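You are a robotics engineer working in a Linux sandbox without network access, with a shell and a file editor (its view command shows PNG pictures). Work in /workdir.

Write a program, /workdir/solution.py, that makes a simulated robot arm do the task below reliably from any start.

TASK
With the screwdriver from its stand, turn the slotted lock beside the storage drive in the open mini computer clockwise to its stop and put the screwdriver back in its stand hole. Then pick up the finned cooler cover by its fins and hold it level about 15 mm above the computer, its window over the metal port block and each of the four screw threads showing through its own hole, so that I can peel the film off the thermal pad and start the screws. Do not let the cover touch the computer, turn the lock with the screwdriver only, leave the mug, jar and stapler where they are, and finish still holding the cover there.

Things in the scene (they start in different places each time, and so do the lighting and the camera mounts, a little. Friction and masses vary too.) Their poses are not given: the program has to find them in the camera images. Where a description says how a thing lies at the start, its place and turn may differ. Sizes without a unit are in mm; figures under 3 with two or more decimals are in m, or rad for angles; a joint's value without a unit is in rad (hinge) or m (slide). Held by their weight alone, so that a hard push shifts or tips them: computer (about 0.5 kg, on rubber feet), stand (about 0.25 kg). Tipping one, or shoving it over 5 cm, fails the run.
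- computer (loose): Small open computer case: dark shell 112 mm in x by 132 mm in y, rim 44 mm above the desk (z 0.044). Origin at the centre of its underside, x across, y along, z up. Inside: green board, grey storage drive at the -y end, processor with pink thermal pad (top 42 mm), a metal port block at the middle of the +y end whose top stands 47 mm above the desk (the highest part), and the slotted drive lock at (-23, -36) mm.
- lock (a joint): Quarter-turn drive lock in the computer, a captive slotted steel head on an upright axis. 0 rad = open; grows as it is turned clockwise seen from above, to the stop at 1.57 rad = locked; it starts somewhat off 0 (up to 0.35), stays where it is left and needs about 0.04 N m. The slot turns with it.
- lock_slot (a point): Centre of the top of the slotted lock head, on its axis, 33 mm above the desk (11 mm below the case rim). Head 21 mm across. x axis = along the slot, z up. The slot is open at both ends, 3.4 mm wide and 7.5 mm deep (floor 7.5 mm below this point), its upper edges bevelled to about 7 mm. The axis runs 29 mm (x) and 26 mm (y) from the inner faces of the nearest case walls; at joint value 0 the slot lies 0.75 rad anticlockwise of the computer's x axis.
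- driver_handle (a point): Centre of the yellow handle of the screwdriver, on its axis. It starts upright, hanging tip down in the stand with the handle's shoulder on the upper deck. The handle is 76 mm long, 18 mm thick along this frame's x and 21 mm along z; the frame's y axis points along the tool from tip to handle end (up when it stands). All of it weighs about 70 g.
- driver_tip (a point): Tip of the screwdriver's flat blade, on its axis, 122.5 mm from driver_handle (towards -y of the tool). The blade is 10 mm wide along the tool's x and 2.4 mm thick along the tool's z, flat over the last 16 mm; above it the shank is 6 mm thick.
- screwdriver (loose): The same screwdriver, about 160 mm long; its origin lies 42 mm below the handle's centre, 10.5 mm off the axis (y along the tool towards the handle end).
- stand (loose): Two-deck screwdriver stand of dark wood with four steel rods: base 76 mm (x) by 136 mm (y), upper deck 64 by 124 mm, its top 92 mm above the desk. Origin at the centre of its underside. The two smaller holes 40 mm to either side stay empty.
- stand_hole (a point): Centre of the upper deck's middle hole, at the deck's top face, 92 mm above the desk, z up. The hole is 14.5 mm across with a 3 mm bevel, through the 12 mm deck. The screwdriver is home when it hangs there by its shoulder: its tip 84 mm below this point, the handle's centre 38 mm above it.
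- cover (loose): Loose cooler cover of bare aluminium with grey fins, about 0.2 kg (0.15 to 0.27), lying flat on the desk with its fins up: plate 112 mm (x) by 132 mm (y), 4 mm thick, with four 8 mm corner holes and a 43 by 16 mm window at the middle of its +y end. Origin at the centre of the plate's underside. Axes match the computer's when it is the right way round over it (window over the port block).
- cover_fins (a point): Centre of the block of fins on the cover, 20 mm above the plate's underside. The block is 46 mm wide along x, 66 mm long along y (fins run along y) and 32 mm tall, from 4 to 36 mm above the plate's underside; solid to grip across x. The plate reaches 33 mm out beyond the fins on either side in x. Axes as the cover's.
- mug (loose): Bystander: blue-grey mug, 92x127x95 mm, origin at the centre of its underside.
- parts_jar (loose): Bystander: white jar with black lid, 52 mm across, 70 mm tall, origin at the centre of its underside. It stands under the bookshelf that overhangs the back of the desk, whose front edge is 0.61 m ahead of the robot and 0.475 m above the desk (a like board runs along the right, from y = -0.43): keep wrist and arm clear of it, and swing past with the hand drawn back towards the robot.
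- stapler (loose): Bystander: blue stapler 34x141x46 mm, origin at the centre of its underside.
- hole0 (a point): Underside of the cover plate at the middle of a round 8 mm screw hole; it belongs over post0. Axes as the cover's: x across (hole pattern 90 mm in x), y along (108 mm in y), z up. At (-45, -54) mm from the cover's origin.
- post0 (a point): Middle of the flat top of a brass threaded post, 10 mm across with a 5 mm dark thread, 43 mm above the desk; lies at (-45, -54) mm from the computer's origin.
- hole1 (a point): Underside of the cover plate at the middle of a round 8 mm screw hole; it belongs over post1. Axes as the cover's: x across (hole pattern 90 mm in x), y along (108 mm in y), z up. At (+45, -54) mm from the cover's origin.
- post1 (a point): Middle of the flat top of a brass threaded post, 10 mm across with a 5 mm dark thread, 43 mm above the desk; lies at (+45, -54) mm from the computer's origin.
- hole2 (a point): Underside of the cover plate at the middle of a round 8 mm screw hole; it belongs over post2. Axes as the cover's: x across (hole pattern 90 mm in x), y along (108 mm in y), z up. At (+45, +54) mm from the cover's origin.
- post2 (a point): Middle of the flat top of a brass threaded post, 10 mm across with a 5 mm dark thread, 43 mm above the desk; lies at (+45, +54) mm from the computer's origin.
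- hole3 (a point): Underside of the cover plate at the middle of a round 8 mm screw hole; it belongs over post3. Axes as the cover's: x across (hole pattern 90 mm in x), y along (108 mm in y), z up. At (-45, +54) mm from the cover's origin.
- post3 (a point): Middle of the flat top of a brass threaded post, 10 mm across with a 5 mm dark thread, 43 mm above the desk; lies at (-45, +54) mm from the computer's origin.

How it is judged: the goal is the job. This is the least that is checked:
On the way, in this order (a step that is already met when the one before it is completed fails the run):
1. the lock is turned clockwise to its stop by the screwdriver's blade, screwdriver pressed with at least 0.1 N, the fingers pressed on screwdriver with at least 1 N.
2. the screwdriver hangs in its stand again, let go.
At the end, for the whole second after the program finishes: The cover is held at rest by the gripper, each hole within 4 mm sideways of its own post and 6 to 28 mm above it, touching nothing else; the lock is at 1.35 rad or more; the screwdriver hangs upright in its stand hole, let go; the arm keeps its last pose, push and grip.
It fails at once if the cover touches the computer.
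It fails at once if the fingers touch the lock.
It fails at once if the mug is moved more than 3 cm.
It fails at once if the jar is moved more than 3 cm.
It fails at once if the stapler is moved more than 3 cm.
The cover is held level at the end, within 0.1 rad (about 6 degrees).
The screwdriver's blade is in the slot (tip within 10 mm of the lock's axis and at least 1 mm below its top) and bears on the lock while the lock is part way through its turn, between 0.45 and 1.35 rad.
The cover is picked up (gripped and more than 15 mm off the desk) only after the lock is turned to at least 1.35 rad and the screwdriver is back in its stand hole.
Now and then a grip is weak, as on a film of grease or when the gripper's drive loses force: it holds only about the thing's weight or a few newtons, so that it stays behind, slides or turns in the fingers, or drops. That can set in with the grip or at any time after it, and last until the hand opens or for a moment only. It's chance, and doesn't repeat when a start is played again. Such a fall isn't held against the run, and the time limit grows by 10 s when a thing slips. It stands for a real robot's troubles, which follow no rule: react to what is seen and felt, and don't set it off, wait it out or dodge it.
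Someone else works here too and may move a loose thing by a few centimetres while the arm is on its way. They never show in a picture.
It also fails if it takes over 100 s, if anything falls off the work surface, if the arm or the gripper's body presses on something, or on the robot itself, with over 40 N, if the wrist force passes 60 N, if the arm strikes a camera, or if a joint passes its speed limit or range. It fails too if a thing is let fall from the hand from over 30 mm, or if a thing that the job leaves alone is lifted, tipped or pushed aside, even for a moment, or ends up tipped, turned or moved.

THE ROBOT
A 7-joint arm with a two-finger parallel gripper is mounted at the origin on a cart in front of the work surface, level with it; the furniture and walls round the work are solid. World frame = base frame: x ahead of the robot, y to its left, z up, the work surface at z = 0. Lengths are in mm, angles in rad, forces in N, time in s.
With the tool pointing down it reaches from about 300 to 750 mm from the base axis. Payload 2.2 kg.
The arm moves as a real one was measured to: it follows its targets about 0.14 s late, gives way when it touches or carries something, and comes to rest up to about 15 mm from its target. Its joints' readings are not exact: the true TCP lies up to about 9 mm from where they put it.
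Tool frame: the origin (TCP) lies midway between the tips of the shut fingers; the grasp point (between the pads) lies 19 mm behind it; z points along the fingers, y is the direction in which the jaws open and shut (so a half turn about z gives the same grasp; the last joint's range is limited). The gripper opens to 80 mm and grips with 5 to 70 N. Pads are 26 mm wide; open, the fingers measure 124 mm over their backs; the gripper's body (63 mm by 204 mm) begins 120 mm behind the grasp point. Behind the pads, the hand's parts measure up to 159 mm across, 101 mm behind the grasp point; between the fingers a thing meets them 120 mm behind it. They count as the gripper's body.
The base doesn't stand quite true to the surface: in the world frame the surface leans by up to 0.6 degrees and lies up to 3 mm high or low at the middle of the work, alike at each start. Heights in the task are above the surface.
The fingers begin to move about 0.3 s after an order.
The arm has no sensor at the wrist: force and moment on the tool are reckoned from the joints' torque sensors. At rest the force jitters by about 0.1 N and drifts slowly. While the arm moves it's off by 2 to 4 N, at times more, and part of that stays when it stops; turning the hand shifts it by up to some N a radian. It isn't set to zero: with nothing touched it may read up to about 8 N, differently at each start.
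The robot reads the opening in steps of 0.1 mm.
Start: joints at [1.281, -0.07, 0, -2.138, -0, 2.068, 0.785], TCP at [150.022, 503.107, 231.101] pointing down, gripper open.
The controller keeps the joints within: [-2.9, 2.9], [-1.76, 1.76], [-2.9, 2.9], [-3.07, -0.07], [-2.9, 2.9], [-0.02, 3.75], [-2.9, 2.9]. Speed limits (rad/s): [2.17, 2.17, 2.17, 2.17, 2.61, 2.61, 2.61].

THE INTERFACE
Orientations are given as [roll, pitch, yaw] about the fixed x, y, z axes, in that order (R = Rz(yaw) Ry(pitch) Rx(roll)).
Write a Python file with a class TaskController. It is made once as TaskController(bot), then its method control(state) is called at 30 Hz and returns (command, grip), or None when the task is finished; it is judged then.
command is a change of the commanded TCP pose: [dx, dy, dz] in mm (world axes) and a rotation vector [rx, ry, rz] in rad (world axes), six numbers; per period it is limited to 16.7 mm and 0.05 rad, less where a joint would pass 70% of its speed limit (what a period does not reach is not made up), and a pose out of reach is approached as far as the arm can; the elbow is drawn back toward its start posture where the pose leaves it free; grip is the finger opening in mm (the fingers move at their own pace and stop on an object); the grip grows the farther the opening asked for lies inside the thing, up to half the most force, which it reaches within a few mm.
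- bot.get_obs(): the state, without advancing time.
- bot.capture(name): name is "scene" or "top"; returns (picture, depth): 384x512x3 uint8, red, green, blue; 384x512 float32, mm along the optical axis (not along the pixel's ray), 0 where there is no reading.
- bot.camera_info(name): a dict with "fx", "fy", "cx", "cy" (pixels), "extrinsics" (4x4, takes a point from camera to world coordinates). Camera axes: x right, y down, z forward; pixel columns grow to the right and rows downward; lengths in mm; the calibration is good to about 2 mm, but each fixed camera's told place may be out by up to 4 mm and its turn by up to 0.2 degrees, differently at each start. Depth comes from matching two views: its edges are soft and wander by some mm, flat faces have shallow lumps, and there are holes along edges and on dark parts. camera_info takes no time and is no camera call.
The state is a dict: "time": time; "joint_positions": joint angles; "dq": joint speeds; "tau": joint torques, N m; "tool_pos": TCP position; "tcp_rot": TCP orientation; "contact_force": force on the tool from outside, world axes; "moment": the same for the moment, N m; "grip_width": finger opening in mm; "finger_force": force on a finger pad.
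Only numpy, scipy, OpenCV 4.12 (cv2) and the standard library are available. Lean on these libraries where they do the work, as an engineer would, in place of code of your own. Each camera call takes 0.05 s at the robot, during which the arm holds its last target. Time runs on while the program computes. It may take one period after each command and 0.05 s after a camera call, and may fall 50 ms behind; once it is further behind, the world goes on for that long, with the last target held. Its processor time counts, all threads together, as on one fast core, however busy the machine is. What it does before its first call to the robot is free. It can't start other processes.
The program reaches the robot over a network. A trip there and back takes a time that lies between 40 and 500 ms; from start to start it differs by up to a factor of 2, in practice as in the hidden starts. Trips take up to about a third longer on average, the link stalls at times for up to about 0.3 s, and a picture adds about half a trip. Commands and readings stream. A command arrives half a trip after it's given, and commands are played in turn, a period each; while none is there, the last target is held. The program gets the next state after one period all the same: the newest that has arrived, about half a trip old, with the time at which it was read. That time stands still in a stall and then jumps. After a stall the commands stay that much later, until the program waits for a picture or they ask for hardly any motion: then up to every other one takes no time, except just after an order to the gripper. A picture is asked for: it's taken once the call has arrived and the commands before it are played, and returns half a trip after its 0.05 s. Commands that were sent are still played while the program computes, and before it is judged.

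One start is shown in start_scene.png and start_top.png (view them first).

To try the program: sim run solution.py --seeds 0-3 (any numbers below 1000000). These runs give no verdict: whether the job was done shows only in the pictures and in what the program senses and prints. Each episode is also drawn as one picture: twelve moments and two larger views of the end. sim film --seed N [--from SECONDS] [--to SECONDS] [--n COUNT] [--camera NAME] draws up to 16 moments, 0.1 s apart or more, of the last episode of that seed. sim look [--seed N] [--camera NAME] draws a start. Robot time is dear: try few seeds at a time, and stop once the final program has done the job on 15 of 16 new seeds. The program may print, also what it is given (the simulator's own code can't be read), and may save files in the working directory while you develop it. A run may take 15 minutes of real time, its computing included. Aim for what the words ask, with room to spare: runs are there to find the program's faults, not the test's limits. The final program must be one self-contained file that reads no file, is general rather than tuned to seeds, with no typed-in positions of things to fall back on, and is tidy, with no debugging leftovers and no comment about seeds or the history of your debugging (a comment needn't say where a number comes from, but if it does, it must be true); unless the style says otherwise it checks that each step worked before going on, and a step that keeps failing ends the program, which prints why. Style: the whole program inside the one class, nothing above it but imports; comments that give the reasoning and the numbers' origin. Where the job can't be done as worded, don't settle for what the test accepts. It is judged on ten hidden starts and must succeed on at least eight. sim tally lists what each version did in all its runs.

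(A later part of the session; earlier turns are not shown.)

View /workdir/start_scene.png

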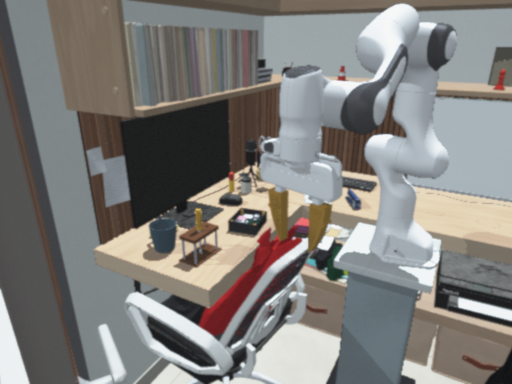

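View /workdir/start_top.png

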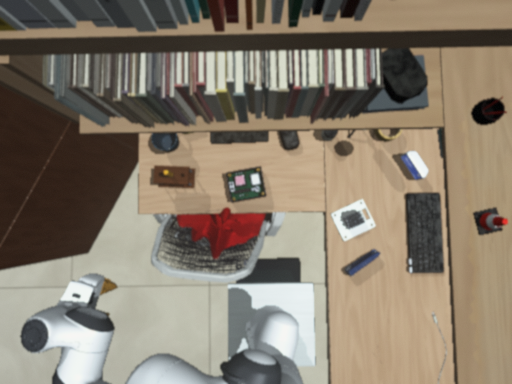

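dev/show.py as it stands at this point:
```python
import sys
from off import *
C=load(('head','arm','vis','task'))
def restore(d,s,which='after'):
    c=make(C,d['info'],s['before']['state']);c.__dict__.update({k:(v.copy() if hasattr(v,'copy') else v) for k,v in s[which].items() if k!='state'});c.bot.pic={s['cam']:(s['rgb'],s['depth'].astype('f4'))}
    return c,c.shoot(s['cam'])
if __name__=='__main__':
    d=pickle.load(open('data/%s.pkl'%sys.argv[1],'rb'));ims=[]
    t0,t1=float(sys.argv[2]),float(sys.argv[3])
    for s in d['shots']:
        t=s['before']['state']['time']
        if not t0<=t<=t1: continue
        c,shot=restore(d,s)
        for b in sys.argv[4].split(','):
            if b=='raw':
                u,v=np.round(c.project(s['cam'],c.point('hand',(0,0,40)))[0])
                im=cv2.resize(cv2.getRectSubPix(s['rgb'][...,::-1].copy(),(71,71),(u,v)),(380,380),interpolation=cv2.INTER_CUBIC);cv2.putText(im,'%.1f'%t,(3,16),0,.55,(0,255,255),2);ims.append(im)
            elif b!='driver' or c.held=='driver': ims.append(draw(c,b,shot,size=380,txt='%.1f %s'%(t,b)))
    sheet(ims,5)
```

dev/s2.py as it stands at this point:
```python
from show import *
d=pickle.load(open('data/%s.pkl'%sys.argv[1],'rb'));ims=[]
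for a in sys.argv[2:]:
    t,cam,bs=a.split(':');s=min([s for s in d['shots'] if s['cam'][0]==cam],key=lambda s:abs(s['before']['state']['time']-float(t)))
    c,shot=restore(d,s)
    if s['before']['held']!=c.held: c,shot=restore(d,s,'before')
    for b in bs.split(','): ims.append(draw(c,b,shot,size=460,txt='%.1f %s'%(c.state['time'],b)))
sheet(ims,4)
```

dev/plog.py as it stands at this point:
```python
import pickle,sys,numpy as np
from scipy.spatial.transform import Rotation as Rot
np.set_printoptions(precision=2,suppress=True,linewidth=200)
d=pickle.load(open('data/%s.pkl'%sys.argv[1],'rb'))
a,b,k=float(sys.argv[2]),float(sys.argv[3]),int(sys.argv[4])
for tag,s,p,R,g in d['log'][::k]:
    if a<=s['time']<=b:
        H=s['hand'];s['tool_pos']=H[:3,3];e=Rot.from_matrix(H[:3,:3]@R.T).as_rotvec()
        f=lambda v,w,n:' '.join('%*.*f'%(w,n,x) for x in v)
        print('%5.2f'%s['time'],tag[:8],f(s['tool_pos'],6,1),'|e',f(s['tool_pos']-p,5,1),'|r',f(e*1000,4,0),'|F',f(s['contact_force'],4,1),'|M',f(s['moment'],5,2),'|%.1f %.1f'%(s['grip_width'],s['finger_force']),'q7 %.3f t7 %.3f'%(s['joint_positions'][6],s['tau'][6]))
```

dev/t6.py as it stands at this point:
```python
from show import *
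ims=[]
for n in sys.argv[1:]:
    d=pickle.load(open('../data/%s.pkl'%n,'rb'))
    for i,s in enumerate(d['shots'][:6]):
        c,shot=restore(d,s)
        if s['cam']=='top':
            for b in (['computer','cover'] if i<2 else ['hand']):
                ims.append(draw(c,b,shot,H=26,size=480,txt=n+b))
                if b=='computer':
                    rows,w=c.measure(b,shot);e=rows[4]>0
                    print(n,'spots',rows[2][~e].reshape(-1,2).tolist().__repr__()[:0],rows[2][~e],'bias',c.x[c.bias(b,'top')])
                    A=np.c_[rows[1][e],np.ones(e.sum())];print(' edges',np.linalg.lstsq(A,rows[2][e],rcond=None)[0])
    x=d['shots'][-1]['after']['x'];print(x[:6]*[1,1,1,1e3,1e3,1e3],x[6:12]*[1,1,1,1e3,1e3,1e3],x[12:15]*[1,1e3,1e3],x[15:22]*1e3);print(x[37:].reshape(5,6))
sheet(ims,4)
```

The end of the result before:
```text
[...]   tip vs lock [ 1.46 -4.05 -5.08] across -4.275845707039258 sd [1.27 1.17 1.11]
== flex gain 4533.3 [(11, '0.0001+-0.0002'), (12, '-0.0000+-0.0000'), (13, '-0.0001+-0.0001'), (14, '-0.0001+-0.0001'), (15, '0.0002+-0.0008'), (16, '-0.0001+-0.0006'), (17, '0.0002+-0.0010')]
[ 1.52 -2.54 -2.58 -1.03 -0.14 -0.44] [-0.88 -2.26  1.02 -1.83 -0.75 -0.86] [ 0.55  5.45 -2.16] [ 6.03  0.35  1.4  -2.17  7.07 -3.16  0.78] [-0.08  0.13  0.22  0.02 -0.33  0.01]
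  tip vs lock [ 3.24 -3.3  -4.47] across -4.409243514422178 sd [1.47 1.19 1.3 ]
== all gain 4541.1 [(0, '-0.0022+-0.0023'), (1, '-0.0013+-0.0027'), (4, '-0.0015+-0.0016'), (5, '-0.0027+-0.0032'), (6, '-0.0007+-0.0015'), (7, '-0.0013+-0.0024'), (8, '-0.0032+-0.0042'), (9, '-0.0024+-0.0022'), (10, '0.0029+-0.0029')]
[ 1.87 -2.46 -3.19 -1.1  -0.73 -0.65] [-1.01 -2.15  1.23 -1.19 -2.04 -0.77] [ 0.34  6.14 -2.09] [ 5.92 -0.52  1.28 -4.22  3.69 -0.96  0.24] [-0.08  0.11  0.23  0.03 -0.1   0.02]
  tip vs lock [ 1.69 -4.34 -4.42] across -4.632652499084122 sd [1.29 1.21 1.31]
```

```bash
cd /workdir/dev; cat > t8.py <<'E'
from show import *
ims=[]
for n in sys.argv[1:]:
    d=pickle.load(open('../data/%s.pkl'%n,'rb'))
    for s in d['shots']:
        c,shot=restore(d,s)
        if s['cam']=='top' and (s is d['shots'][0] or np.abs(s['after']['x'][22:24]-s['before']['x'][22:24]).max()>0 and s['before']['P'][22,22]>0 and c.held!='cover' and c.state['time']>10) and len(ims)<12:
            H=9;size=400;k=size/(2*H+1)
            u,v=np.round(c.project('top',c.point('computer',c.LOCK+(10,-3,0)))[0])
            im=cv2.resize(cv2.getRectSubPix(shot['rgb'][...,::-1].astype('u1'),(2*H+1,2*H+1),(u,v)),(size,size),interpolation=cv2.INTER_CUBIC)
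            f=lambda p:tuple(np.round((p-(u,v))*k+size/2-.5).astype(int))
            a=np.arange(24)/24*2*np.pi;ring=np.c_[np.cos(a),np.sin(a),0*a]
            for p in c.project('top',c.point('computer',np.r_[c.LOCK+10.5*ring,c.POSTS[0]+5*ring,c.LOCK+np.outer(np.arange(-9,10,2),[np.cos(.75),np.sin(.75),0])]))[0]: cv2.circle(im,f(p),1,(255,0,255),-1)
            cv2.putText(im,'%s %.0f y%.0f'%(n,c.state['time'],c.x[23]),(3,16),0,.55,(0,255,255),2);ims.append(im)
sheet(ims,4)
E
python3 t8.py r31063 r96831 r47895 r66492; cp ../pics/a.png ../pics/b.png; cd ..; python3 dev/s2.py r47895 13.7:s:driver,stand 20.4:t:computer 23.3:s:driver,computer,hand 44:s:driver,hand
```

View /workdir/pics/b.png

View /workdir/pics/a.png

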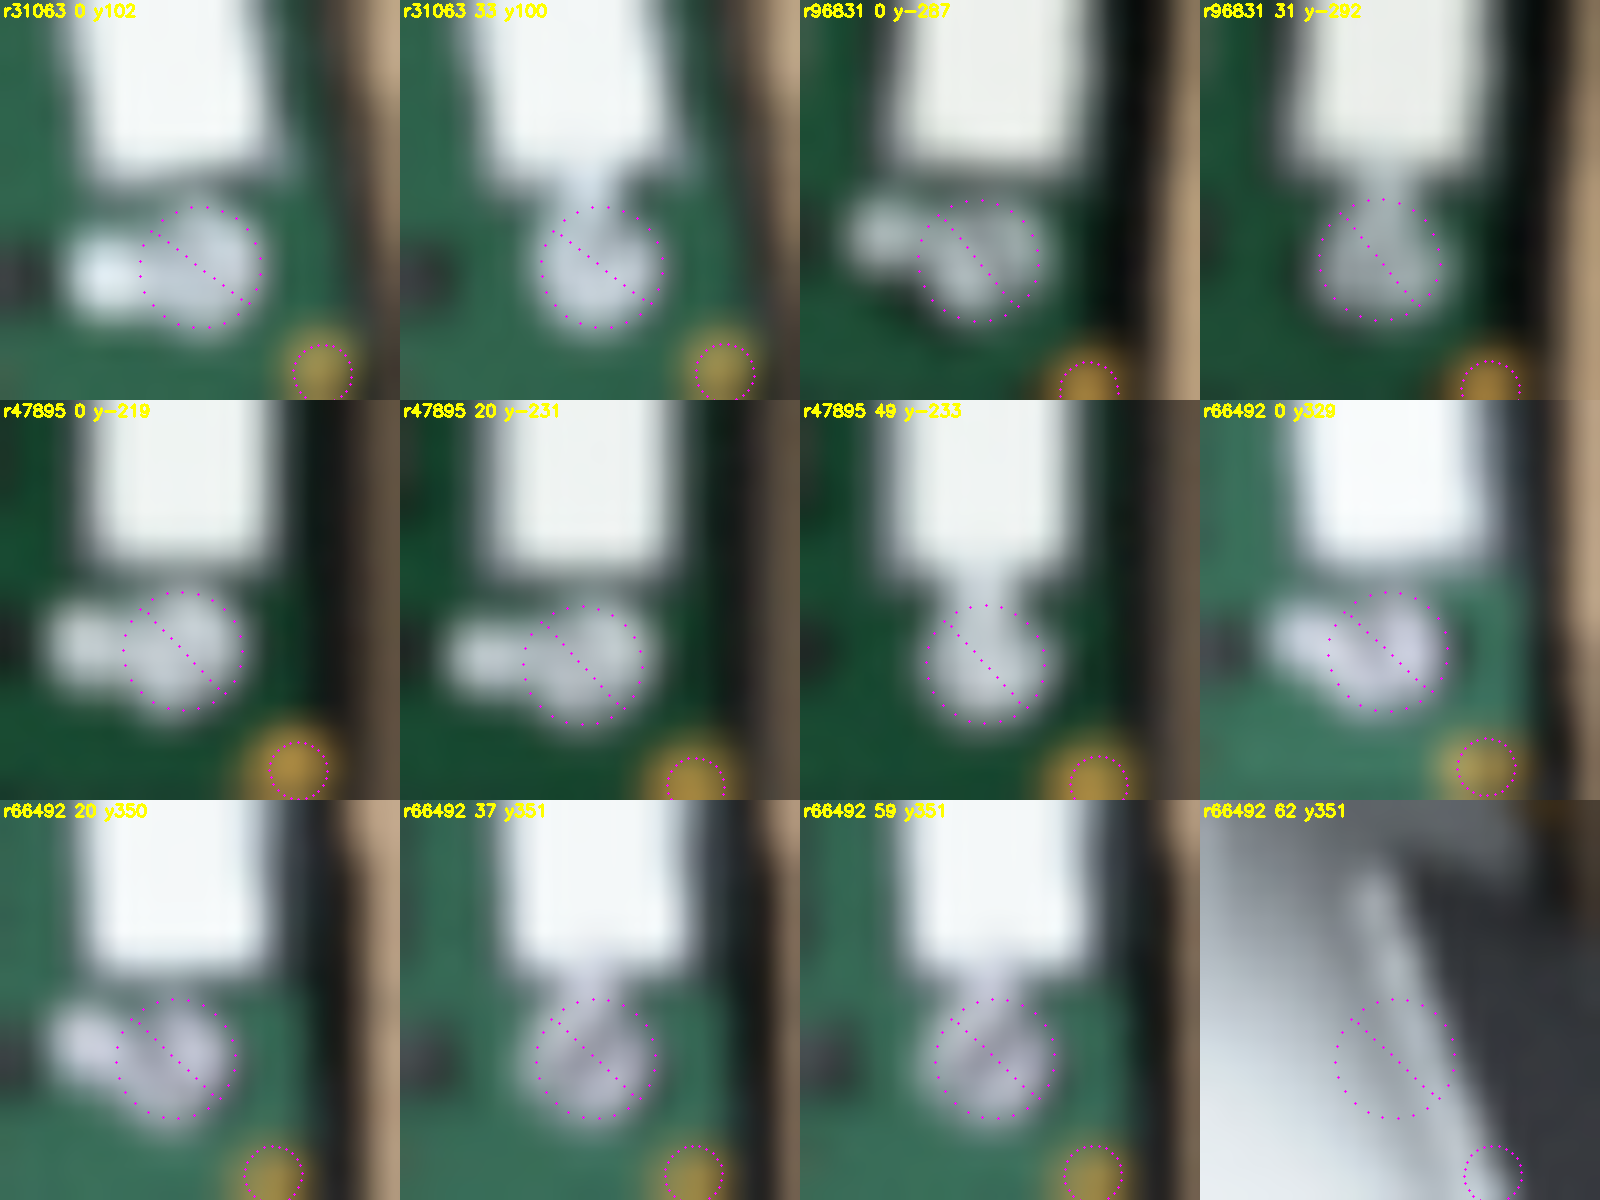

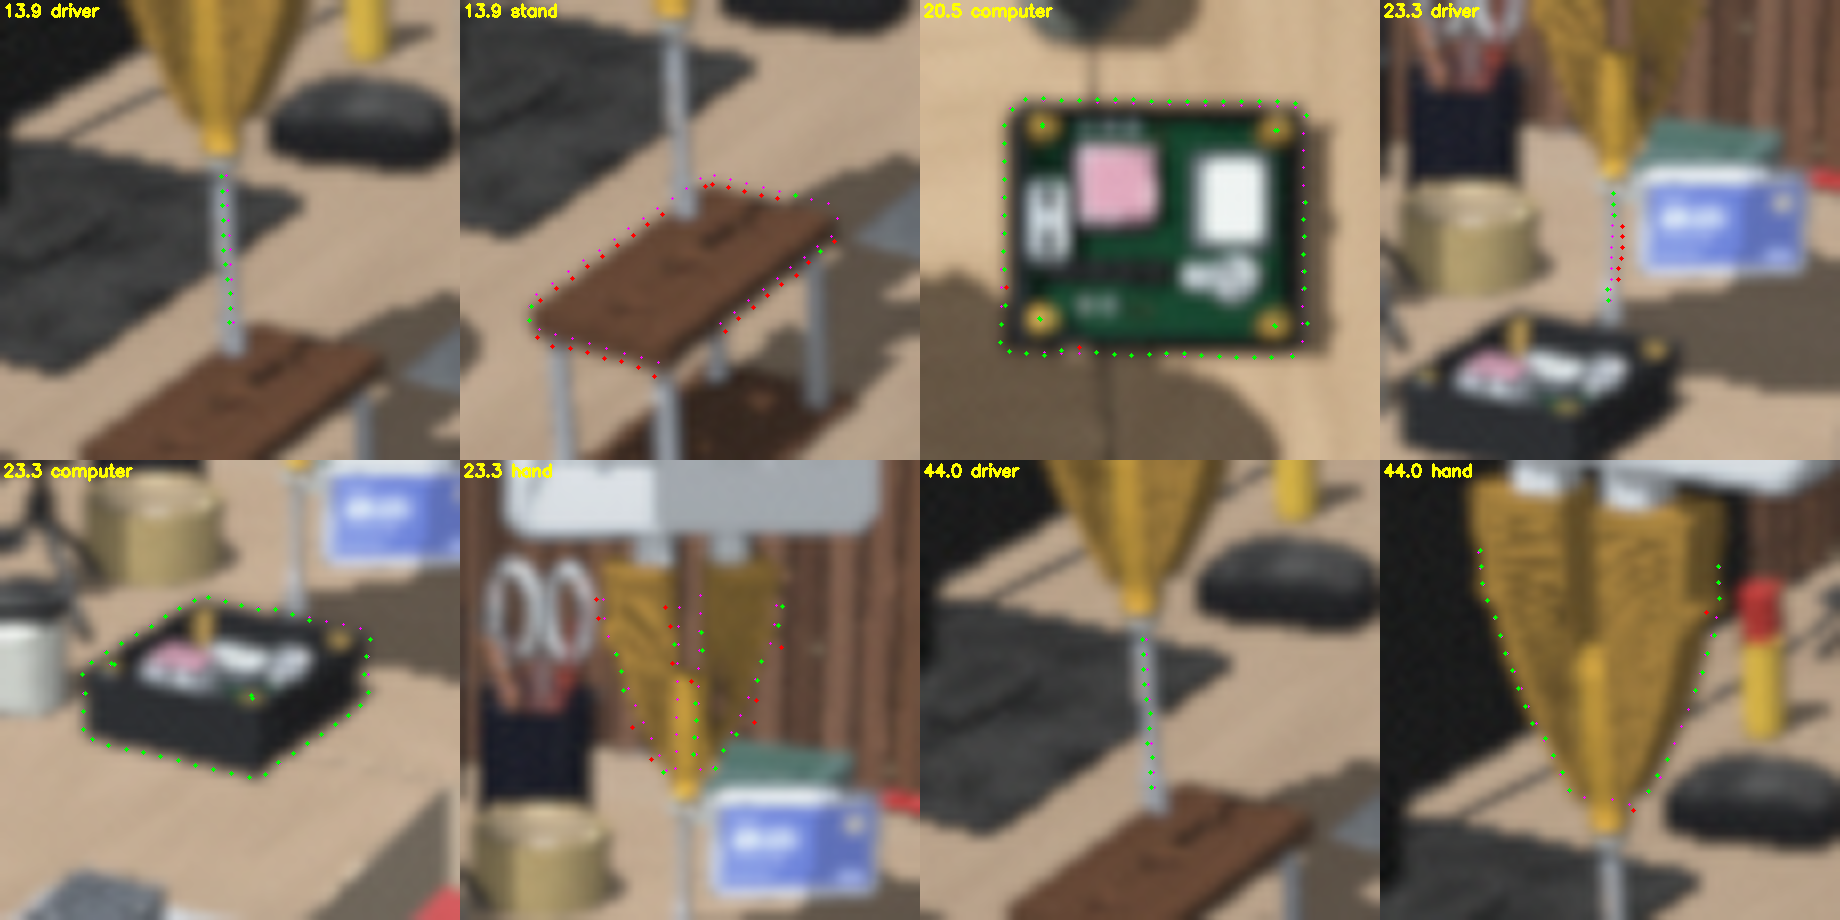

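```bash
cd /workdir; python3 dev/plog.py r47895 8.4 14 3; python3 dev/plog.py r96831 9 19.9 3
```

```text
 8.52 free  497.5  332.0  189.3 |e  -0.0   0.8   2.3 |r   -2   -0    7 |F  1.5 -0.7 -2.3 |M  0.03  0.24 -0.04 |70.0 0.0 q7 -0.202 t7 0.363
 8.62 free  497.5  331.9  189.2 |e  -0.2   0.8  10.3 |r   -2   -0    7 |F  1.1 -0.9 -2.5 |M  0.05  0.25 -0.06 |70.0 0.0 q7 -0.202 t7 0.341
 8.71 free  497.2  331.8  188.9 |e  -0.5   0.7  22.0 |r   -3    0    5 |F  0.5 -0.9 -2.6 |M  0.04  0.28 -0.06 |70.0 0.0 q7 -0.200 t7 0.371
 8.82 free  497.2  332.2  185.0 |e  -0.6   1.1  31.9 |r   -1   -1    3 |F  1.1 -1.2 -0.9 |M  0.05  0.18 -0.08 |70.0 0.0 q7 -0.198 t7 0.281
 8.93 free  497.5  332.6  175.0 |e  -0.4   1.5  35.6 |r    1   -2    2 |F  1.2 -0.3 -1.9 |M  0.01  0.25 -0.01 |70.0 0.0 q7 -0.197 t7 0.396
 9.03 free  497.5  332.6  161.3 |e  -0.5   1.6  34.0 |r    1   -2    2 |F -0.7 -1.5 -2.1 |M  0.07  0.17 -0.13 |70.0 0.0 q7 -0.197 t7 0.264
 9.12 free  497.4  332.3  147.6 |e  -0.6   1.3  30.0 |r   -1   -1    2 |F  0.4 -0.1 -0.8 |M -0.02  0.08  0.00 |70.0 0.0 q7 -0.197 t7 0.378
 9.21 free  497.6  332.0  134.9 |e  -0.5   1.0  24.1 |r   -3   -1    4 |F -0.3 -0.3 -2.7 |M  0.02  0.17 -0.02 |70.0 0.0 q7 -0.197 t7 0.341
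 9.32 free  497.7  331.8  121.7 |e  -0.4   0.8  14.9 |r   -5   -0    5 |F -0.9  0.2 -1.5 |M -0.01  0.06  0.02 |70.0 0.0 q7 -0.197 t7 0.392
 9.42 free  497.7  331.8  112.3 |e  -0.4   0.8   7.1 |r   -6    0    5 |F -0.2 -0.9 -1.9 |M  0.03  0.11 -0.06 |70.0 0.0 q7 -0.197 t7 0.309
 9.53 free  497.7  331.8  105.5 |e  -0.4   0.8   0.6 |r   -6    1    5 |F -0.6 -1.8 -2.4 |M  0.07  0.12 -0.13 |70.0 0.0 q7 -0.197 t7 0.135
 9.61 free  497.8  331.8  102.7 |e  -0.4   0.8  -2.1 |r   -6    1    5 |F -0.3  0.4 -1.0 |M -0.03  0.03  0.03 |70.0 0.0 q7 -0.197 t7 0.255
 9.62 free  497.8  331.8  102.6 |e  -0.4   0.8  -2.3 |r   -6    1    5 |F -0.7  0.5 -0.7 |M -0.03 -0.00  0.03 |70.0 0.0 q7 -0.197 t7 0.190
 9.82 free  498.9  331.2  102.1 |e   0.8   0.2  -2.8 |r   -3    1    1 |F -1.1  0.7 -1.1 |M -0.01  0.04  0.03 |70.0 0.0 q7 -0.197 t7 -0.363
 9.93 free  500.4  329.6  102.4 |e   2.2  -1.4  -2.5 |r   -1    1   -2 |F -0.8 -0.8 -3.6 |M  0.02  0.22 -0.06 |70.0 0.0 q7 -0.200 t7 -0.410
10.03 free  501.0  328.9  102.8 |e   2.9  -2.1  -2.1 |r   -1    0   -3 |F -0.4 -0.1 -2.3 |M  0.04  0.18 -0.02 |70.0 0.0 q7 -0.201 t7 -0.374
10.12 free  500.9  329.4  103.2 |e   2.8  -1.6  -1.7 |r   -0   -0   -2 |F  0.9 -1.1 -3.5 |M -0.01  0.27 -0.06 |70.0 0.0 q7 -0.201 t7 -0.370
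10.22 free  499.3  331.4  103.5 |e   1.2   0.4  -1.4 |r    1    1    1 |F  0.7 -0.8 -2.0 |M  0.03  0.18 -0.07 |70.0 0.0 q7 -0.201 t7 0.297
10.32 free  497.8  333.3  103.8 |e  -0.3   2.3  -1.0 |r    1    2    2 |F  1.1 -0.6 -2.9 |M  0.04  0.27 -0.04 |70.0 0.0 q7 -0.198 t7 0.323
10.42 free  496.7  334.8  104.2 |e  -1.5   3.8  -0.7 |r    2    3    2 |F  0.5 -0.7 -2.2 |M  0.05  0.21 -0.07 |70.0 0.0 q7 -0.195 t7 0.322
10.50 free  496.4  335.2  104.5 |e  -1.8   4.2  -0.4 |r    2    3    2 |F -0.1 -0.9 -3.0 |M  0.05  0.23 -0.07 |70.0 0.0 q7 -0.194 t7 0.262
10.62 free  496.6  335.0  104.7 |e  -1.6   4.0  -0.1 |r    1    2    2 |F  0.1 -0.6 -2.9 |M  0.04  0.22 -0.06 |70.0 0.0 q7 -0.194 t7 0.159
10.72 free  497.6  333.6  104.9 |e  -0.5   2.6   0.0 |r   -1   -0    3 |F  0.8  1.1 -2.6 |M  0.05  0.29  0.05 |70.0 0.0 q7 -0.194 t7 -0.408
10.82 free  499.8  330.9  105.0 |e   1.7  -0.1   0.2 |r   -1   -2    3 |F -0.3 -1.2 -2.4 |M  0.05  0.18 -0.09 |70.0 0.0 q7 -0.200 t7 -0.449
10.92 free  501.9  328.0  105.1 |e   3.8  -3.0   0.2 |r   -2   -3    2 |F  0.7 -1.2 -2.7 |M  0.01  0.21 -0.07 |70.0 0.0 q7 -0.204 t7 -0.399
11.02 free  502.8  326.7  105.1 |e   4.6  -4.3   0.2 |r   -3   -3    0 |F  0.6 -1.9 -2.0 |M  0.04  0.15 -0.13 |70.0 0.0 q7 -0.205 t7 -0.435
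11.12 free  502.6  327.0  105.1 |e   4.4  -4.0   0.2 |r   -1   -2   -1 |F  0.7 -1.0 -1.4 |M -0.03  0.09 -0.06 |70.0 0.0 q7 -0.205 t7 0.220
11.22 free  500.5  329.9  105.1 |e   2.4  -1.1   0.2 |r    0   -1   -0 |F -0.3 -1.2 -0.5 |M  0.01  0.01 -0.08 |70.0 0.0 q7 -0.200 t7 0.284
11.32 free  497.9  333.6  105.0 |e  -0.3   2.6   0.1 |r    2    0    1 |F -0.5 -2.1 -0.9 |M  0.12  0.09 -0.19 |70.0 0.0 q7 -0.194 t7 0.196
11.42 free  496.0  336.0  105.0 |e  -2.2   5.0   0.1 |r    3    1    1 |F -0.5 -0.5 -1.0 |M  0.06  0.08 -0.05 |70.0 0.0 q7 -0.191 t7 0.296
11.53 free  495.3  336.6  105.0 |e  -2.9   5.6   0.1 |r    3    1    2 |F -0.2 -1.4 -2.1 |M  0.08  0.17 -0.13 |70.0 0.0 q7 -0.190 t7 0.278
11.62 free  495.3  336.2  105.0 |e  -2.8   5.2   0.1 |r    3    2    1 |F -0.8 -0.1 -2.1 |M  0.09  0.18 -0.05 |66.0 0.0 q7 -0.190 t7 -0.285
11.72 free  497.3  333.0  105.0 |e  -0.8   2.0   0.1 |r    1    1    1 |F  0.7 -0.2 -1.2 |M  0.01  0.15 -0.01 |56.0 0.0 q7 -0.195 t7 -0.391
11.82 free  500.0  328.8  105.0 |e   1.9  -2.2   0.1 |r   -0   -0    1 |F  0.8 -0.4 -1.3 |M -0.04  0.10 -0.01 |46.0 0.0 q7 -0.202 t7 -0.357
11.93 free  501.5  326.5  104.9 |e   3.3  -4.5   0.0 |r   -2   -1   -0 |F  0.0 -0.3 -0.8 |M -0.04  0.04 -0.01 |36.1 0.0 q7 -0.206 t7 -0.405
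12.02 free  501.6  326.1  104.9 |e   3.5  -4.9  -0.0 |r   -2   -1   -0 |F  0.7 -0.0 -1.0 |M -0.02  0.10  0.00 |26.9 0.0 q7 -0.206 t7 -0.073
12.12 free  500.6  327.6  104.8 |e   2.4  -3.4  -0.1 |r   -1   -1    2 |F  0.4 -0.5 -2.9 |M -0.13  0.20  0.01 |17.0 21.2 q7 -0.205 t7 0.470
12.22 free  498.0  331.4  104.8 |e  -0.1   0.4  -0.1 |r    1    1    1 |F  1.1 -2.3 -1.4 |M -0.51  0.06 -0.04 |16.2 35.0 q7 -0.198 t7 0.300
12.32 free  495.9  334.2  104.7 |e  -2.2   3.1  -4.9 |r    2    1    1 |F  1.2 -1.6 -2.1 |M -0.04  0.14 -0.12 |16.2 35.0 q7 -0.192 t7 0.262
12.42 free  495.3  335.0  104.7 |e  -2.7   3.7 -16.7 |r    2    2    0 |F  1.3 -1.3 -1.7 |M -0.07  0.08 -0.07 |16.2 35.0 q7 -0.190 t7 0.286
12.52 free  495.4  334.9  105.0 |e  -2.4   3.4 -32.0 |r    2    1    0 |F  1.6 -0.8 -3.0 |M  0.07  0.26 -0.06 |16.2 35.0 q7 -0.190 t7 -0.131
12.62 free  496.6  333.1  107.4 |e  -1.2   1.2 -46.4 |r    1    1   -1 |F -1.4 -0.4 -3.5 |M  0.06  0.14 -0.06 |16.2 35.0 q7 -0.192 t7 -0.490
12.71 free  498.5  329.8  114.4 |e   0.9  -2.4 -55.5 |r   -2    2   -0 |F -0.1  0.3 -3.0 |M -0.07  0.09  0.05 |16.2 35.0 q7 -0.199 t7 -0.377
12.82 free  500.2  327.7  129.3 |e   2.6  -4.7 -54.5 |r   -4    3   -1 |F -0.6 -0.9 -2.8 |M -0.03  0.10 -0.06 |16.2 35.0 q7 -0.203 t7 -0.327
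12.93 free  499.2  329.7  148.7 |e   1.7  -3.0 -45.7 |r   -3    2    2 |F  0.6 -1.7 -2.4 |M  0.00  0.09 -0.11 |16.2 35.0 q7 -0.203 t7 -0.026
13.03 free  496.6  333.4  167.4 |e  -0.8   0.7 -34.2 |r    0    2    9 |F  1.3  0.8 -3.4 |M  0.03  0.32  0.05 |16.2 35.0 q7 -0.203 t7 0.388
13.12 free  495.0  335.4  182.6 |e  -2.3   2.5 -22.7 |r    3   -0   11 |F -1.0 -0.5 -2.4 |M -0.05  0.04 -0.05 |16.2 35.0 q7 -0.202 t7 0.362
13.22 free  494.2  335.6  195.4 |e  -3.2   2.7 -11.2 |r    4   -1    9 |F -0.0 -0.1 -2.4 |M  0.00  0.21 -0.00 |16.2 35.0 q7 -0.199 t7 0.395
13.32 free  493.7  335.4  203.8 |e  -3.6   2.5  -3.0 |r    5   -2    6 |F  0.7  0.2 -2.1 |M -0.02  0.20  0.02 |16.2 35.0 q7 -0.196 t7 0.402
13.43 free  493.7  335.3  208.2 |e  -3.7   2.4   1.5 |r    5   -2    4 |F -0.7 -1.8 -3.0 |M  0.06  0.20 -0.14 |16.2 35.0 q7 -0.194 t7 0.204
13.53 free  493.7  335.2  209.1 |e  -3.6   2.3   2.4 |r    4   -2    2 |F -1.4  0.0 -2.4 |M  0.06  0.16 -0.03 |16.2 35.0 q7 -0.193 t7 0.340
13.62 free  499.1  326.6  206.7 |e   1.7  -5.7  -0.1 |r   -0   -2   -6 |F  1.1  1.5 -3.8 |M -0.01  0.33  0.11 |16.2 35.0 q7 -0.193 t7 0.258
13.97 free  499.1  326.5  206.2 |e   1.4   2.4  -0.5 |r   -1   -2  -13 |F  1.2  0.2 -3.6 |M -0.02  0.26  0.04 |16.2 35.0 q7 -0.202 t7 -0.351
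 9.07 free  504.1  -31.6  106.7 |e  -0.1  -0.4   0.4 |r   -2    4    0 |F  2.2 -1.3 -0.2 |M -0.04 -0.06 -0.22 |70.0 0.0 q7 -0.786 t7 -0.607
 9.18 free  504.2  -31.9  103.4 |e   0.0  -0.6  -2.9 |r   -2    5    0 |F  1.5 -1.9  0.6 |M -0.00 -0.07 -0.17 |70.0 0.0 q7 -0.787 t7 -0.397
 9.28 free  504.5  -32.0  102.9 |e   0.4  -0.7  -3.4 |r   -2    4    0 |F  0.7 -0.3  0.0 |M -0.02 -0.03 -0.06 |70.0 0.0 q7 -0.786 t7 0.050
 9.37 free  505.2  -32.1  103.1 |e   1.0  -0.8  -3.2 |r   -2    2   -0 |F  0.7 -0.3  0.7 |M  0.03 -0.03 -0.06 |70.0 0.0 q7 -0.787 t7 0.274
 9.47 free  505.4  -32.2  103.2 |e   1.3  -0.9  -3.0 |r   -2    1   -0 |F  0.9 -0.8  0.0 |M -0.05 -0.02 -0.09 |70.0 0.0 q7 -0.786 t7 0.190
 9.57 free  505.5  -32.0  103.5 |e   1.3  -0.7  -2.8 |r   -1    0   -0 |F  1.0 -0.1  0.4 |M  0.01 -0.03 -0.09 |70.0 0.0 q7 -0.787 t7 0.174
 9.68 free  505.4  -31.7  103.8 |e   1.2  -0.4  -2.5 |r   -1    0   -0 |F  1.4 -0.1  0.4 |M  0.02 -0.04 -0.12 |70.0 0.0 q7 -0.787 t7 0.169
 9.77 free  505.3  -31.5  104.2 |e   1.1  -0.2  -2.1 |r   -0    1    0 |F  0.3 -0.1  1.2 |M  0.08 -0.02 -0.01 |70.0 0.0 q7 -0.786 t7 0.255
 9.87 free  505.2  -31.4  104.6 |e   1.1  -0.1  -1.6 |r    0    0    0 |F -0.3 -0.7  0.1 |M -0.03  0.02 -0.01 |70.0 0.0 q7 -0.786 t7 0.312
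 9.97 free  505.2  -31.4  105.1 |e   1.0  -0.1  -1.1 |r    1    0    0 |F -0.7 -1.0 -0.8 |M -0.12  0.05  0.02 |70.0 0.0 q7 -0.787 t7 0.326
10.07 free  505.1  -31.4  105.5 |e   1.0  -0.1  -0.8 |r    1    0    1 |F  0.2 -1.1 -0.3 |M -0.07  0.02 -0.04 |70.0 0.0 q7 -0.787 t7 0.262
10.17 free  505.1  -31.4  105.7 |e   0.9  -0.1  -0.5 |r    1    0    1 |F  0.7 -1.2  0.1 |M -0.06 -0.01 -0.09 |70.0 0.0 q7 -0.786 t7 0.212
10.28 free  505.1  -31.4  106.0 |e   0.9  -0.1  -0.3 |r    1   -0    1 |F  0.9 -1.5 -0.5 |M -0.09  0.00 -0.12 |70.0 0.0 q7 -0.786 t7 0.236
10.36 free  505.1  -31.4  106.1 |e   0.9  -0.2  -0.2 |r    1   -0    1 |F  1.0 -1.4 -0.4 |M -0.09 -0.00 -0.13 |70.0 0.0 q7 -0.786 t7 0.226
10.47 free  505.0  -31.5  106.2 |e   0.9  -0.2  -0.1 |r    1   -0    2 |F  1.3 -1.0 -0.0 |M -0.05 -0.02 -0.13 |70.0 0.0 q7 -0.786 t7 0.234
10.57 free  505.1  -31.5  106.3 |e   0.9  -0.2   0.0 |r    1   -0    2 |F  1.2 -0.8 -0.2 |M -0.05 -0.02 -0.11 |68.4 0.0 q7 -0.786 t7 0.285
10.68 free  505.1  -31.6  106.3 |e   0.9  -0.3   0.1 |r    1   -0    2 |F  1.4 -1.0 -0.3 |M -0.08 -0.01 -0.15 |59.2 0.0 q7 -0.786 t7 0.260
10.78 free  505.1  -31.6  106.4 |e   0.9  -0.3   0.1 |r    1   -0    2 |F  1.5 -1.2 -0.2 |M -0.07 -0.03 -0.15 |49.3 0.0 q7 -0.786 t7 0.258
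10.86 free  505.1  -31.7  106.4 |e   1.0  -0.4   0.2 |r    1   -0    2 |F  2.1 -0.7 -0.1 |M -0.05 -0.03 -0.18 |41.0 0.0 q7 -0.786 t7 0.236
10.97 free  505.1  -31.8  106.5 |e   1.0  -0.5   0.2 |r    0   -1    2 |F  2.0 -0.7 -0.4 |M -0.07 -0.03 -0.17 |30.2 0.0 q7 -0.785 t7 0.210
11.07 free  505.3  -31.8  106.5 |e   1.1  -0.5   0.3 |r    0   -1    2 |F  2.4 -0.4 -0.6 |M -0.08 -0.03 -0.20 |20.2 0.0 q7 -0.784 t7 0.166
11.16 free  505.3  -31.8  106.5 |e   1.1  -0.5   0.2 |r    0   -1    1 |F  2.2 -0.5 -0.9 |M -0.11 -0.02 -0.19 |16.2 35.0 q7 -0.784 t7 0.159
11.26 free  505.3  -31.8  106.5 |e   1.1  -0.5  -4.5 |r   -0   -1    1 |F  2.2 -0.8 -1.0 |M -0.11 -0.04 -0.19 |16.2 35.0 q7 -0.783 t7 0.237
11.38 free  505.3  -31.8  106.5 |e   1.2  -0.5 -16.3 |r   -0   -1    0 |F  2.4 -0.8 -1.4 |M -0.11 -0.04 -0.19 |16.2 35.0 q7 -0.782 t7 0.146
11.47 free  505.5  -31.8  107.1 |e   1.5  -0.4 -31.4 |r   -0   -2    1 |F  2.6 -1.4 -1.6 |M -0.08 -0.08 -0.23 |16.2 35.0 q7 -0.782 t7 0.163
11.57 free  504.9  -31.7  111.0 |e   1.0  -0.3 -44.5 |r   -1    1    1 |F  2.2 -0.4 -3.3 |M -0.15  0.02 -0.20 |16.2 35.0 q7 -0.780 t7 0.188
11.67 free  504.8  -31.6  120.9 |e   1.1  -0.1 -50.7 |r   -1    4    1 |F  0.6 -2.2 -3.1 |M -0.19  0.04 -0.12 |16.2 35.0 q7 -0.778 t7 0.284
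11.78 free  505.3  -31.5  137.9 |e   1.7  -0.1 -47.6 |r   -1    4    1 |F -0.5 -1.6 -3.2 |M -0.23  0.07 -0.00 |16.2 35.0 q7 -0.775 t7 0.323
11.88 free  505.6  -31.5  156.5 |e   2.0  -0.1 -39.6 |r   -1    3    1 |F  2.1 -0.5 -2.9 |M -0.22 -0.00 -0.18 |16.2 35.0 q7 -0.772 t7 0.199
11.97 free  505.3  -31.6  174.7 |e   1.7  -0.2 -28.6 |r   -0   -0    1 |F  1.0 -0.8 -0.5 |M -0.07 -0.02 -0.09 |16.2 35.0 q7 -0.770 t7 0.293
12.06 free  504.7  -31.7  187.8 |e   1.1  -0.2 -19.3 |r   -0   -3    0 |F  0.9 -0.7  0.3 |M -0.02 -0.03 -0.10 |16.2 35.0 q7 -0.769 t7 0.298
12.18 free  503.9  -31.8  201.2 |e   0.3  -0.3  -7.2 |r   -0   -6    0 |F  1.5  0.0 -2.2 |M -0.20  0.05 -0.14 |16.2 35.0 q7 -0.768 t7 0.263
12.26 free  503.5  -31.8  207.2 |e  -0.0  -0.3  -1.3 |r   -0   -7    0 |F  0.4 -1.2 -0.6 |M -0.10  0.03 -0.09 |16.2 35.0 q7 -0.768 t7 0.172
12.35 free  503.3  -31.8  210.6 |e  -0.2  -0.3   2.1 |r    0   -7   -0 |F  0.9 -1.7 -0.7 |M -0.10  0.02 -0.12 |16.2 35.0 q7 -0.768 t7 -0.240
12.47 free  503.1  -31.9  211.4 |e  -0.5  -0.4   2.9 |r    0   -6   -0 |F  0.9 -0.9 -0.1 |M -0.01 -0.04 -0.08 |16.2 35.0 q7 -0.768 t7 -0.338
12.57 free  501.9  -31.8  209.9 |e  -1.7   0.8   1.4 |r   -0   -1   -2 |F  0.3 -0.0  0.4 |M  0.05 -0.02 -0.03 |16.2 35.0 q7 -0.768 t7 -0.319
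12.88 free  501.8  -31.8  209.4 |e  -2.0  15.7   0.9 |r   -1   -0  -24 |F  0.4  0.1 -0.3 |M  0.01 -0.01 -0.03 |16.2 35.0 q7 -0.768 t7 -0.253
12.99 free  501.7  -32.5  209.2 |e  -2.4  43.1   0.8 |r   -1   -1  -66 |F  1.2 -0.9 -0.4 |M  0.03 -0.03 -0.13 |16.2 35.0 q7 -0.769 t7 -0.598
13.08 free  501.5  -37.3  209.1 |e  -3.0  74.1   0.7 |r   -1   -1 -108 |F  1.5  2.8 -1.3 |M  0.26 -0.01 -0.11 |16.2 35.0 q7 -0.790 t7 -0.597
13.18 free  501.5  -53.9  209.2 |e  -3.5  97.1   0.9 |r   -4   -2 -136 |F  0.6  2.6 -2.1 |M  0.18  0.03 -0.04 |16.2 35.0 q7 -0.851 t7 -0.545
13.29 free  501.6  -85.7  209.6 |e  -3.8 104.9   1.3 |r   -3   -5 -150 |F  1.8  0.8 -1.3 |M  0.11 -0.05 -0.15 |16.2 35.0 q7 -0.959 t7 -0.566
13.39 free  500.8 -123.1  209.9 |e  -5.0 104.3   1.8 |r   -2   -7 -161 |F  1.2  1.8 -0.1 |M  0.05 -0.05 -0.08 |16.2 35.0 q7 -1.077 t7 -0.433
13.49 free  499.5 -160.7  210.1 |e  -6.7  98.6   2.0 |r    0   -8 -162 |F  0.7  0.0 -0.2 |M -0.03 -0.02 -0.08 |16.2 35.0 q7 -1.200 t7 -0.441
13.59 free  498.4 -197.3  210.4 |e  -8.1  87.7   2.4 |r    2   -9 -148 |F  2.3 -0.4 -2.6 |M -0.21 -0.03 -0.19 |16.2 35.0 q7 -1.327 t7 -0.546
13.68 free  497.8 -227.2  210.7 |e  -8.9  76.7   2.7 |r    3  -10 -131 |F  1.7  0.9 -1.2 |M -0.09 -0.04 -0.14 |16.2 35.0 q7 -1.431 t7 -0.430
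13.79 free  497.3 -266.3  210.7 |e  -9.5  49.9   2.7 |r    3  -10  -93 |F  2.9  1.4 -1.7 |M -0.24 -0.04 -0.24 |16.2 35.0 q7 -1.562 t7 -0.497
13.89 free  497.6 -292.4  209.9 |e  -9.4  30.1   1.9 |r    2   -8  -66 |F -0.4 -0.3 -1.7 |M -0.30  0.03  0.01 |16.2 35.0 q7 -1.646 t7 -0.261
13.98 free  498.9 -308.4  208.7 |e  -8.0  16.2   0.7 |r    2   -6  -43 |F  2.5  0.2 -0.7 |M -0.18 -0.06 -0.22 |16.2 35.0 q7 -1.700 t7 -0.506
14.08 free  501.0 -318.8  207.4 |e  -6.0   5.9   1.2 |r    1   -3  -23 |F  2.5  1.4 -0.3 |M -0.04 -0.11 -0.21 |16.2 35.0 q7 -1.735 t7 -0.528
14.18 free  503.0 -323.8  206.6 |e  -4.0   0.9  18.1 |r    0    2  -11 |F  3.7  1.4 -1.5 |M -0.15 -0.13 -0.31 |16.2 35.0 q7 -1.752 t7 -0.638
14.28 free  504.7 -324.8  206.3 |e  -2.3  -0.1  36.6 |r    0    5   -6 |F  1.2  1.7 -0.7 |M -0.14 -0.09 -0.08 |16.2 35.0 q7 -1.756 t7 -0.454
14.38 free  505.9 -323.9  203.0 |e  -1.0   0.8  42.0 |r    0    6   -2 |F  0.6  1.4 -0.3 |M -0.11 -0.04 -0.06 |16.2 35.0 q7 -1.757 t7 -0.389
14.48 free  507.9 -323.4  190.8 |e   1.0   1.3  30.7 |r   -0   -2   -1 |F  1.3  1.3 -0.3 |M -0.04 -0.10 -0.10 |16.2 35.0 q7 -1.760 t7 -0.508
14.58 free  507.3 -323.3  173.0 |e   0.3   1.4  12.8 |r   -0   -0   -1 |F  3.3  2.6 -1.0 |M  0.10 -0.13 -0.30 |16.2 35.0 q7 -1.762 t7 -0.530
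14.68 free  505.7 -323.5  158.9 |e  -1.3   1.2  -1.2 |r    0    6   -2 |F  3.1  2.2 -2.4 |M  0.02 -0.10 -0.27 |16.2 35.0 q7 -1.762 t7 -0.081
14.78 free  504.9 -323.3  154.4 |e  -2.1   1.4  -5.8 |r    1    8   -2 |F  1.7  1.6 -1.7 |M  0.03  0.01 -0.19 |16.2 35.0 q7 -1.762 t7 0.065
14.89 free  505.5 -323.4  155.7 |e  -1.4   1.3  -4.5 |r    1    5   -2 |F  1.4  2.7 -1.6 |M -0.03 -0.08 -0.12 |16.2 35.0 q7 -1.762 t7 0.167
14.99 free  506.2 -323.7  157.6 |e  -0.7   1.0  -2.6 |r   -0    2   -1 |F  2.2  0.8 -1.3 |M -0.05 -0.06 -0.21 |16.2 35.0 q7 -1.762 t7 0.097
15.09 free  507.2 -324.3  159.7 |e   0.3   0.4  -0.5 |r   -1   -1   -1 |F  2.0  0.2 -1.0 |M -0.06 -0.08 -0.17 |16.2 35.0 q7 -1.762 t7 0.206
15.41 free  508.0 -324.9  161.8 |e   1.0  -0.2   2.8 |r   -0   -3    1 |F  2.0  1.5 -2.4 |M -0.14 -0.08 -0.17 |16.2 35.0 q7 -1.762 t7 0.220
15.50 free  507.9 -325.0  161.7 |e   0.9  -0.3   7.5 |r   -0   -3    1 |F  2.4  1.1 -2.4 |M -0.14 -0.08 -0.20 |16.2 35.0 q7 -1.762 t7 0.216
15.61 free  507.8 -325.0  161.6 |e   0.7  -0.4  13.1 |r   -1   -2    1 |F  1.9  1.0 -2.4 |M -0.17 -0.07 -0.17 |16.2 35.0 q7 -1.760 t7 0.208
15.71 free  507.2 -324.6  159.9 |e   0.1  -0.1  16.3 |r   -1   -1    1 |F  1.7  1.4 -1.3 |M -0.06 -0.06 -0.17 |16.2 35.0 q7 -1.759 t7 0.270
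15.80 free  506.8 -324.3  156.6 |e  -0.4   0.2  16.1 |r   -1   -1    0 |F  1.5  1.8 -1.2 |M -0.03 -0.06 -0.14 |16.2 35.0 q7 -1.759 t7 0.248
15.89 free  506.5 -324.1  151.9 |e  -0.6   0.4  12.5 |r   -1   -0    0 |F  0.6  1.6 -2.1 |M -0.11 -0.04 -0.07 |16.2 35.0 q7 -1.758 t7 0.286
15.99 free  506.3 -324.0  146.1 |e  -0.8   0.5   6.8 |r   -0    1    0 |F  0.8  0.9 -0.7 |M  0.01 -0.04 -0.07 |16.2 35.0 q7 -1.758 t7 0.338
16.11 free  506.2 -324.0  140.5 |e  -0.9   0.5   1.2 |r    0    2    0 |F  2.4  0.3 -0.1 |M  0.06 -0.09 -0.20 |16.2 35.0 q7 -1.758 t7 0.167
16.20 free  506.4 -324.1  138.3 |e  -0.7   0.4  -1.0 |r    0    3    1 |F  1.5  1.1 -0.6 |M  0.03 -0.07 -0.13 |16.2 35.0 q7 -1.757 t7 0.266
16.28 free  506.9 -324.4  137.9 |e  -0.3   0.1  -1.4 |r   -0    2    1 |F  1.6  2.3 -0.7 |M  0.04 -0.08 -0.16 |16.2 35.0 q7 -1.757 t7 0.192
16.41 free  507.6 -324.7  138.2 |e   0.4  -0.2   0.4 |r   -1    0    1 |F  1.6  1.1 -0.5 |M -0.00 -0.07 -0.14 |16.2 35.0 q7 -1.755 t7 0.231
16.51 free  508.1 -325.0  138.6 |e   0.9  -0.5   3.1 |r   -2   -1    1 |F  1.2  1.2 -1.0 |M -0.00 -0.05 -0.11 |16.2 35.0 q7 -1.755 t7 0.272
16.61 free  508.3 -325.2  138.9 |e   1.1  -0.7   4.4 |r   -2   -1    1 |F  1.0  2.3 -0.6 |M  0.08  0.00 -0.11 |16.2 35.0 q7 -1.754 t7 0.275
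16.71 press  507.8 -325.0  138.3 |e   0.7  -0.5   4.2 |r   -1   -1    0 |F  0.9  1.6  0.5 |M  0.09 -0.05 -0.08 |16.2 35.0 q7 -1.753 t7 0.327
16.81 press  507.0 -324.6  136.7 |e  -0.2  -0.1   4.7 |r   -0    1    0 |F  0.9  0.6 -0.6 |M -0.02 -0.04 -0.08 |16.2 35.0 q7 -1.753 t7 0.312
16.91 press  506.2 -324.2  135.1 |e  -1.0   0.3   6.5 |r    1    2    0 |F  2.0  1.5 -1.6 |M -0.04 -0.06 -0.19 |16.2 35.0 q7 -1.752 t7 0.196
17.00 press  506.1 -324.1  134.4 |e  -1.1   0.4   9.1 |r    0    2    0 |F  0.8  1.5  1.1 |M  0.00  0.09 -0.11 |16.2 35.0 q7 -1.752 t7 0.270
17.10 press  506.2 -324.4  134.4 |e  -1.0   0.2  11.4 |r   -0    1    0 |F  1.0  1.7  2.3 |M  0.10  0.17 -0.13 |16.2 35.0 q7 -1.751 t7 0.169
17.20 press  506.4 -324.6  134.2 |e  -0.9  -0.1  12.5 |r   -1    0    0 |F  0.4  3.1  4.7 |M  0.22  0.35 -0.13 |16.2 35.0 q7 -1.751 t7 0.225
17.29 press  506.5 -324.9  134.0 |e  -0.8  -0.3  12.7 |r   -1   -1    0 |F  0.0  2.6  6.5 |M  0.31  0.49 -0.12 |16.3 35.0 q7 -1.750 t7 0.271
17.40 press  506.6 -325.1  133.9 |e  -0.7  -0.5  12.6 |r   -2   -1    0 |F  0.4  2.8  6.9 |M  0.31  0.56 -0.18 |16.3 35.0 q7 -1.750 t7 0.218
17.51 press  506.6 -325.2  133.9 |e  -0.6  -0.7  12.6 |r   -2   -2    0 |F  0.3  2.7  7.0 |M  0.33  0.64 -0.18 |16.3 35.0 q7 -1.749 t7 0.210
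17.61 press  506.6 -325.2  133.9 |e  -0.6  -0.7  12.6 |r   -2   -2    0 |F  0.2  2.9  7.5 |M  0.33  0.65 -0.18 |16.3 35.0 q7 -1.749 t7 0.219
17.71 press  506.7 -325.2  133.8 |e   1.0  -4.5   4.0 |r   -2   -2    1 |F -0.1  3.1  7.4 |M  0.31  0.67 -0.16 |16.3 35.0 q7 -1.748 t7 0.252
17.81 press  506.7 -325.2  133.8 |e   1.4  -5.6   4.0 |r   -2   -2    1 |F -0.0  3.3  7.8 |M  0.35  0.68 -0.16 |16.3 35.0 q7 -1.748 t7 0.183
17.90 press  506.7 -325.0  134.0 |e   1.9  -6.6   4.2 |r   -2   -1    1 |F  0.5  2.2  5.5 |M  0.08  0.53 -0.17 |16.3 35.0 q7 -1.747 t7 0.258
18.01 press  506.7 -324.3  134.4 |e   2.3  -6.9   4.6 |r   -4    0    1 |F  0.0  1.8  1.8 |M -0.13  0.31 -0.09 |16.3 35.0 q7 -1.742 t7 0.295
18.11 press  506.4 -323.3  134.4 |e   2.4  -7.1   4.6 |r   -4    0    0 |F  1.3  0.7  1.5 |M -0.28  0.19 -0.17 |16.3 35.0 q7 -1.740 t7 0.225
18.21 press  506.1 -322.8  134.4 |e   2.6  -7.8   4.6 |r   -6   -1    0 |F  1.5 -0.8  2.1 |M -0.34  0.14 -0.18 |16.3 35.0 q7 -1.738 t7 0.221
18.30 press  505.9 -322.4  134.4 |e   2.8  -8.4   4.6 |r   -7   -2   -0 |F  2.3 -0.9  1.8 |M -0.40  0.07 -0.23 |16.3 35.0 q7 -1.736 t7 0.109
18.41 press  505.8 -321.6  134.4 |e  -2.3   5.5   4.6 |r   -8   -3   -0 |F  1.6 -0.5  2.1 |M -0.36  0.03 -0.17 |16.3 35.0 q7 -1.734 t7 0.270
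18.51 press  505.9 -320.4  134.4 |e  -2.7   7.8   4.6 |r   -7   -4   -1 |F  0.6  0.0  1.2 |M -0.41  0.03 -0.08 |16.3 35.0 q7 -1.732 t7 0.326
18.61 press  505.9 -319.8  134.5 |e  -3.1   9.5   4.6 |r   -6   -5   -3 |F  2.2  1.6  0.3 |M -0.07 -0.06 -0.19 |16.2 35.0 q7 -1.729 t7 -0.213
18.70 press  505.5 -321.6  134.5 |e  -4.0   8.8   4.6 |r   -5   -6   -5 |F  2.8  2.6  0.6 |M  0.23 -0.22 -0.24 |16.2 35.0 q7 -1.731 t7 -0.675
18.81 press  506.0 -324.5  134.5 |e  -3.9   7.0   4.6 |r   -2   -3   -3 |F  2.8  2.7  0.4 |M  0.28 -0.05 -0.26 |16.2 35.0 q7 -1.739 t7 -0.620
18.90 press  506.8 -326.6  134.2 |e   0.5  -4.3   4.3 |r   -1   -2    1 |F  2.4  0.4 -0.3 |M -0.03 -0.08 -0.20 |16.2 35.0 q7 -1.744 t7 -0.587
19.01 press  507.6 -328.5  132.3 |e   1.7  -7.3   2.5 |r   -1   -0    3 |F  2.2  0.6  0.1 |M  0.17 -0.00 -0.20 |16.2 35.0 q7 -1.748 t7 -0.591
19.10 press  507.7 -328.9  130.8 |e  -1.1  -0.5   2.1 |r    0    2    4 |F  2.5  0.6 -0.8 |M  0.15  0.03 -0.23 |16.2 35.0 q7 -1.749 t7 -0.514
19.20 press  507.8 -327.0  129.7 |e  -1.0   1.5   4.8 |r    2    4    6 |F  2.7  1.0 -0.0 |M  0.02 -0.13 -0.21 |16.2 35.0 q7 -1.749 t7 0.243
19.31 press  507.8 -325.7  129.4 |e  -1.0   2.7   7.5 |r    2    4    3 |F  3.8  0.8 -1.4 |M -0.27 -0.20 -0.30 |16.2 35.0 q7 -1.744 t7 0.100
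19.41 press  508.0 -326.9  129.2 |e  -0.8   1.6   8.4 |r    1    1    1 |F  3.7  0.5 -1.5 |M -0.13 -0.14 -0.30 |16.2 35.0 q7 -1.744 t7 0.108
19.51 press  507.8 -327.5  127.1 |e  -1.0   1.0   6.2 |r    0    1    0 |F  2.1  1.3  1.9 |M  0.14 -0.02 -0.22 |16.2 35.0 q7 -1.744 t7 0.148
19.61 press  508.2 -328.1  126.8 |e  -0.5   0.3   5.9 |r   -1   -0    0 |F  1.2  1.9  5.1 |M  0.29  0.32 -0.20 |16.3 35.0 q7 -1.744 t7 0.180
19.68 press  508.3 -328.2  126.8 |e  -0.5   0.3   5.9 |r   -1   -1    0 |F  0.7  1.9  5.3 |M  0.30  0.42 -0.16 |16.3 35.0 q7 -1.744 t7 0.156
19.81 press  507.6 -327.8  125.1 |e  -1.1   0.6   4.3 |r    1    3    5 |F  0.6  1.4  3.1 |M  0.26  0.38 -0.15 |16.3 35.0 q7 -1.744 t7 0.223
```

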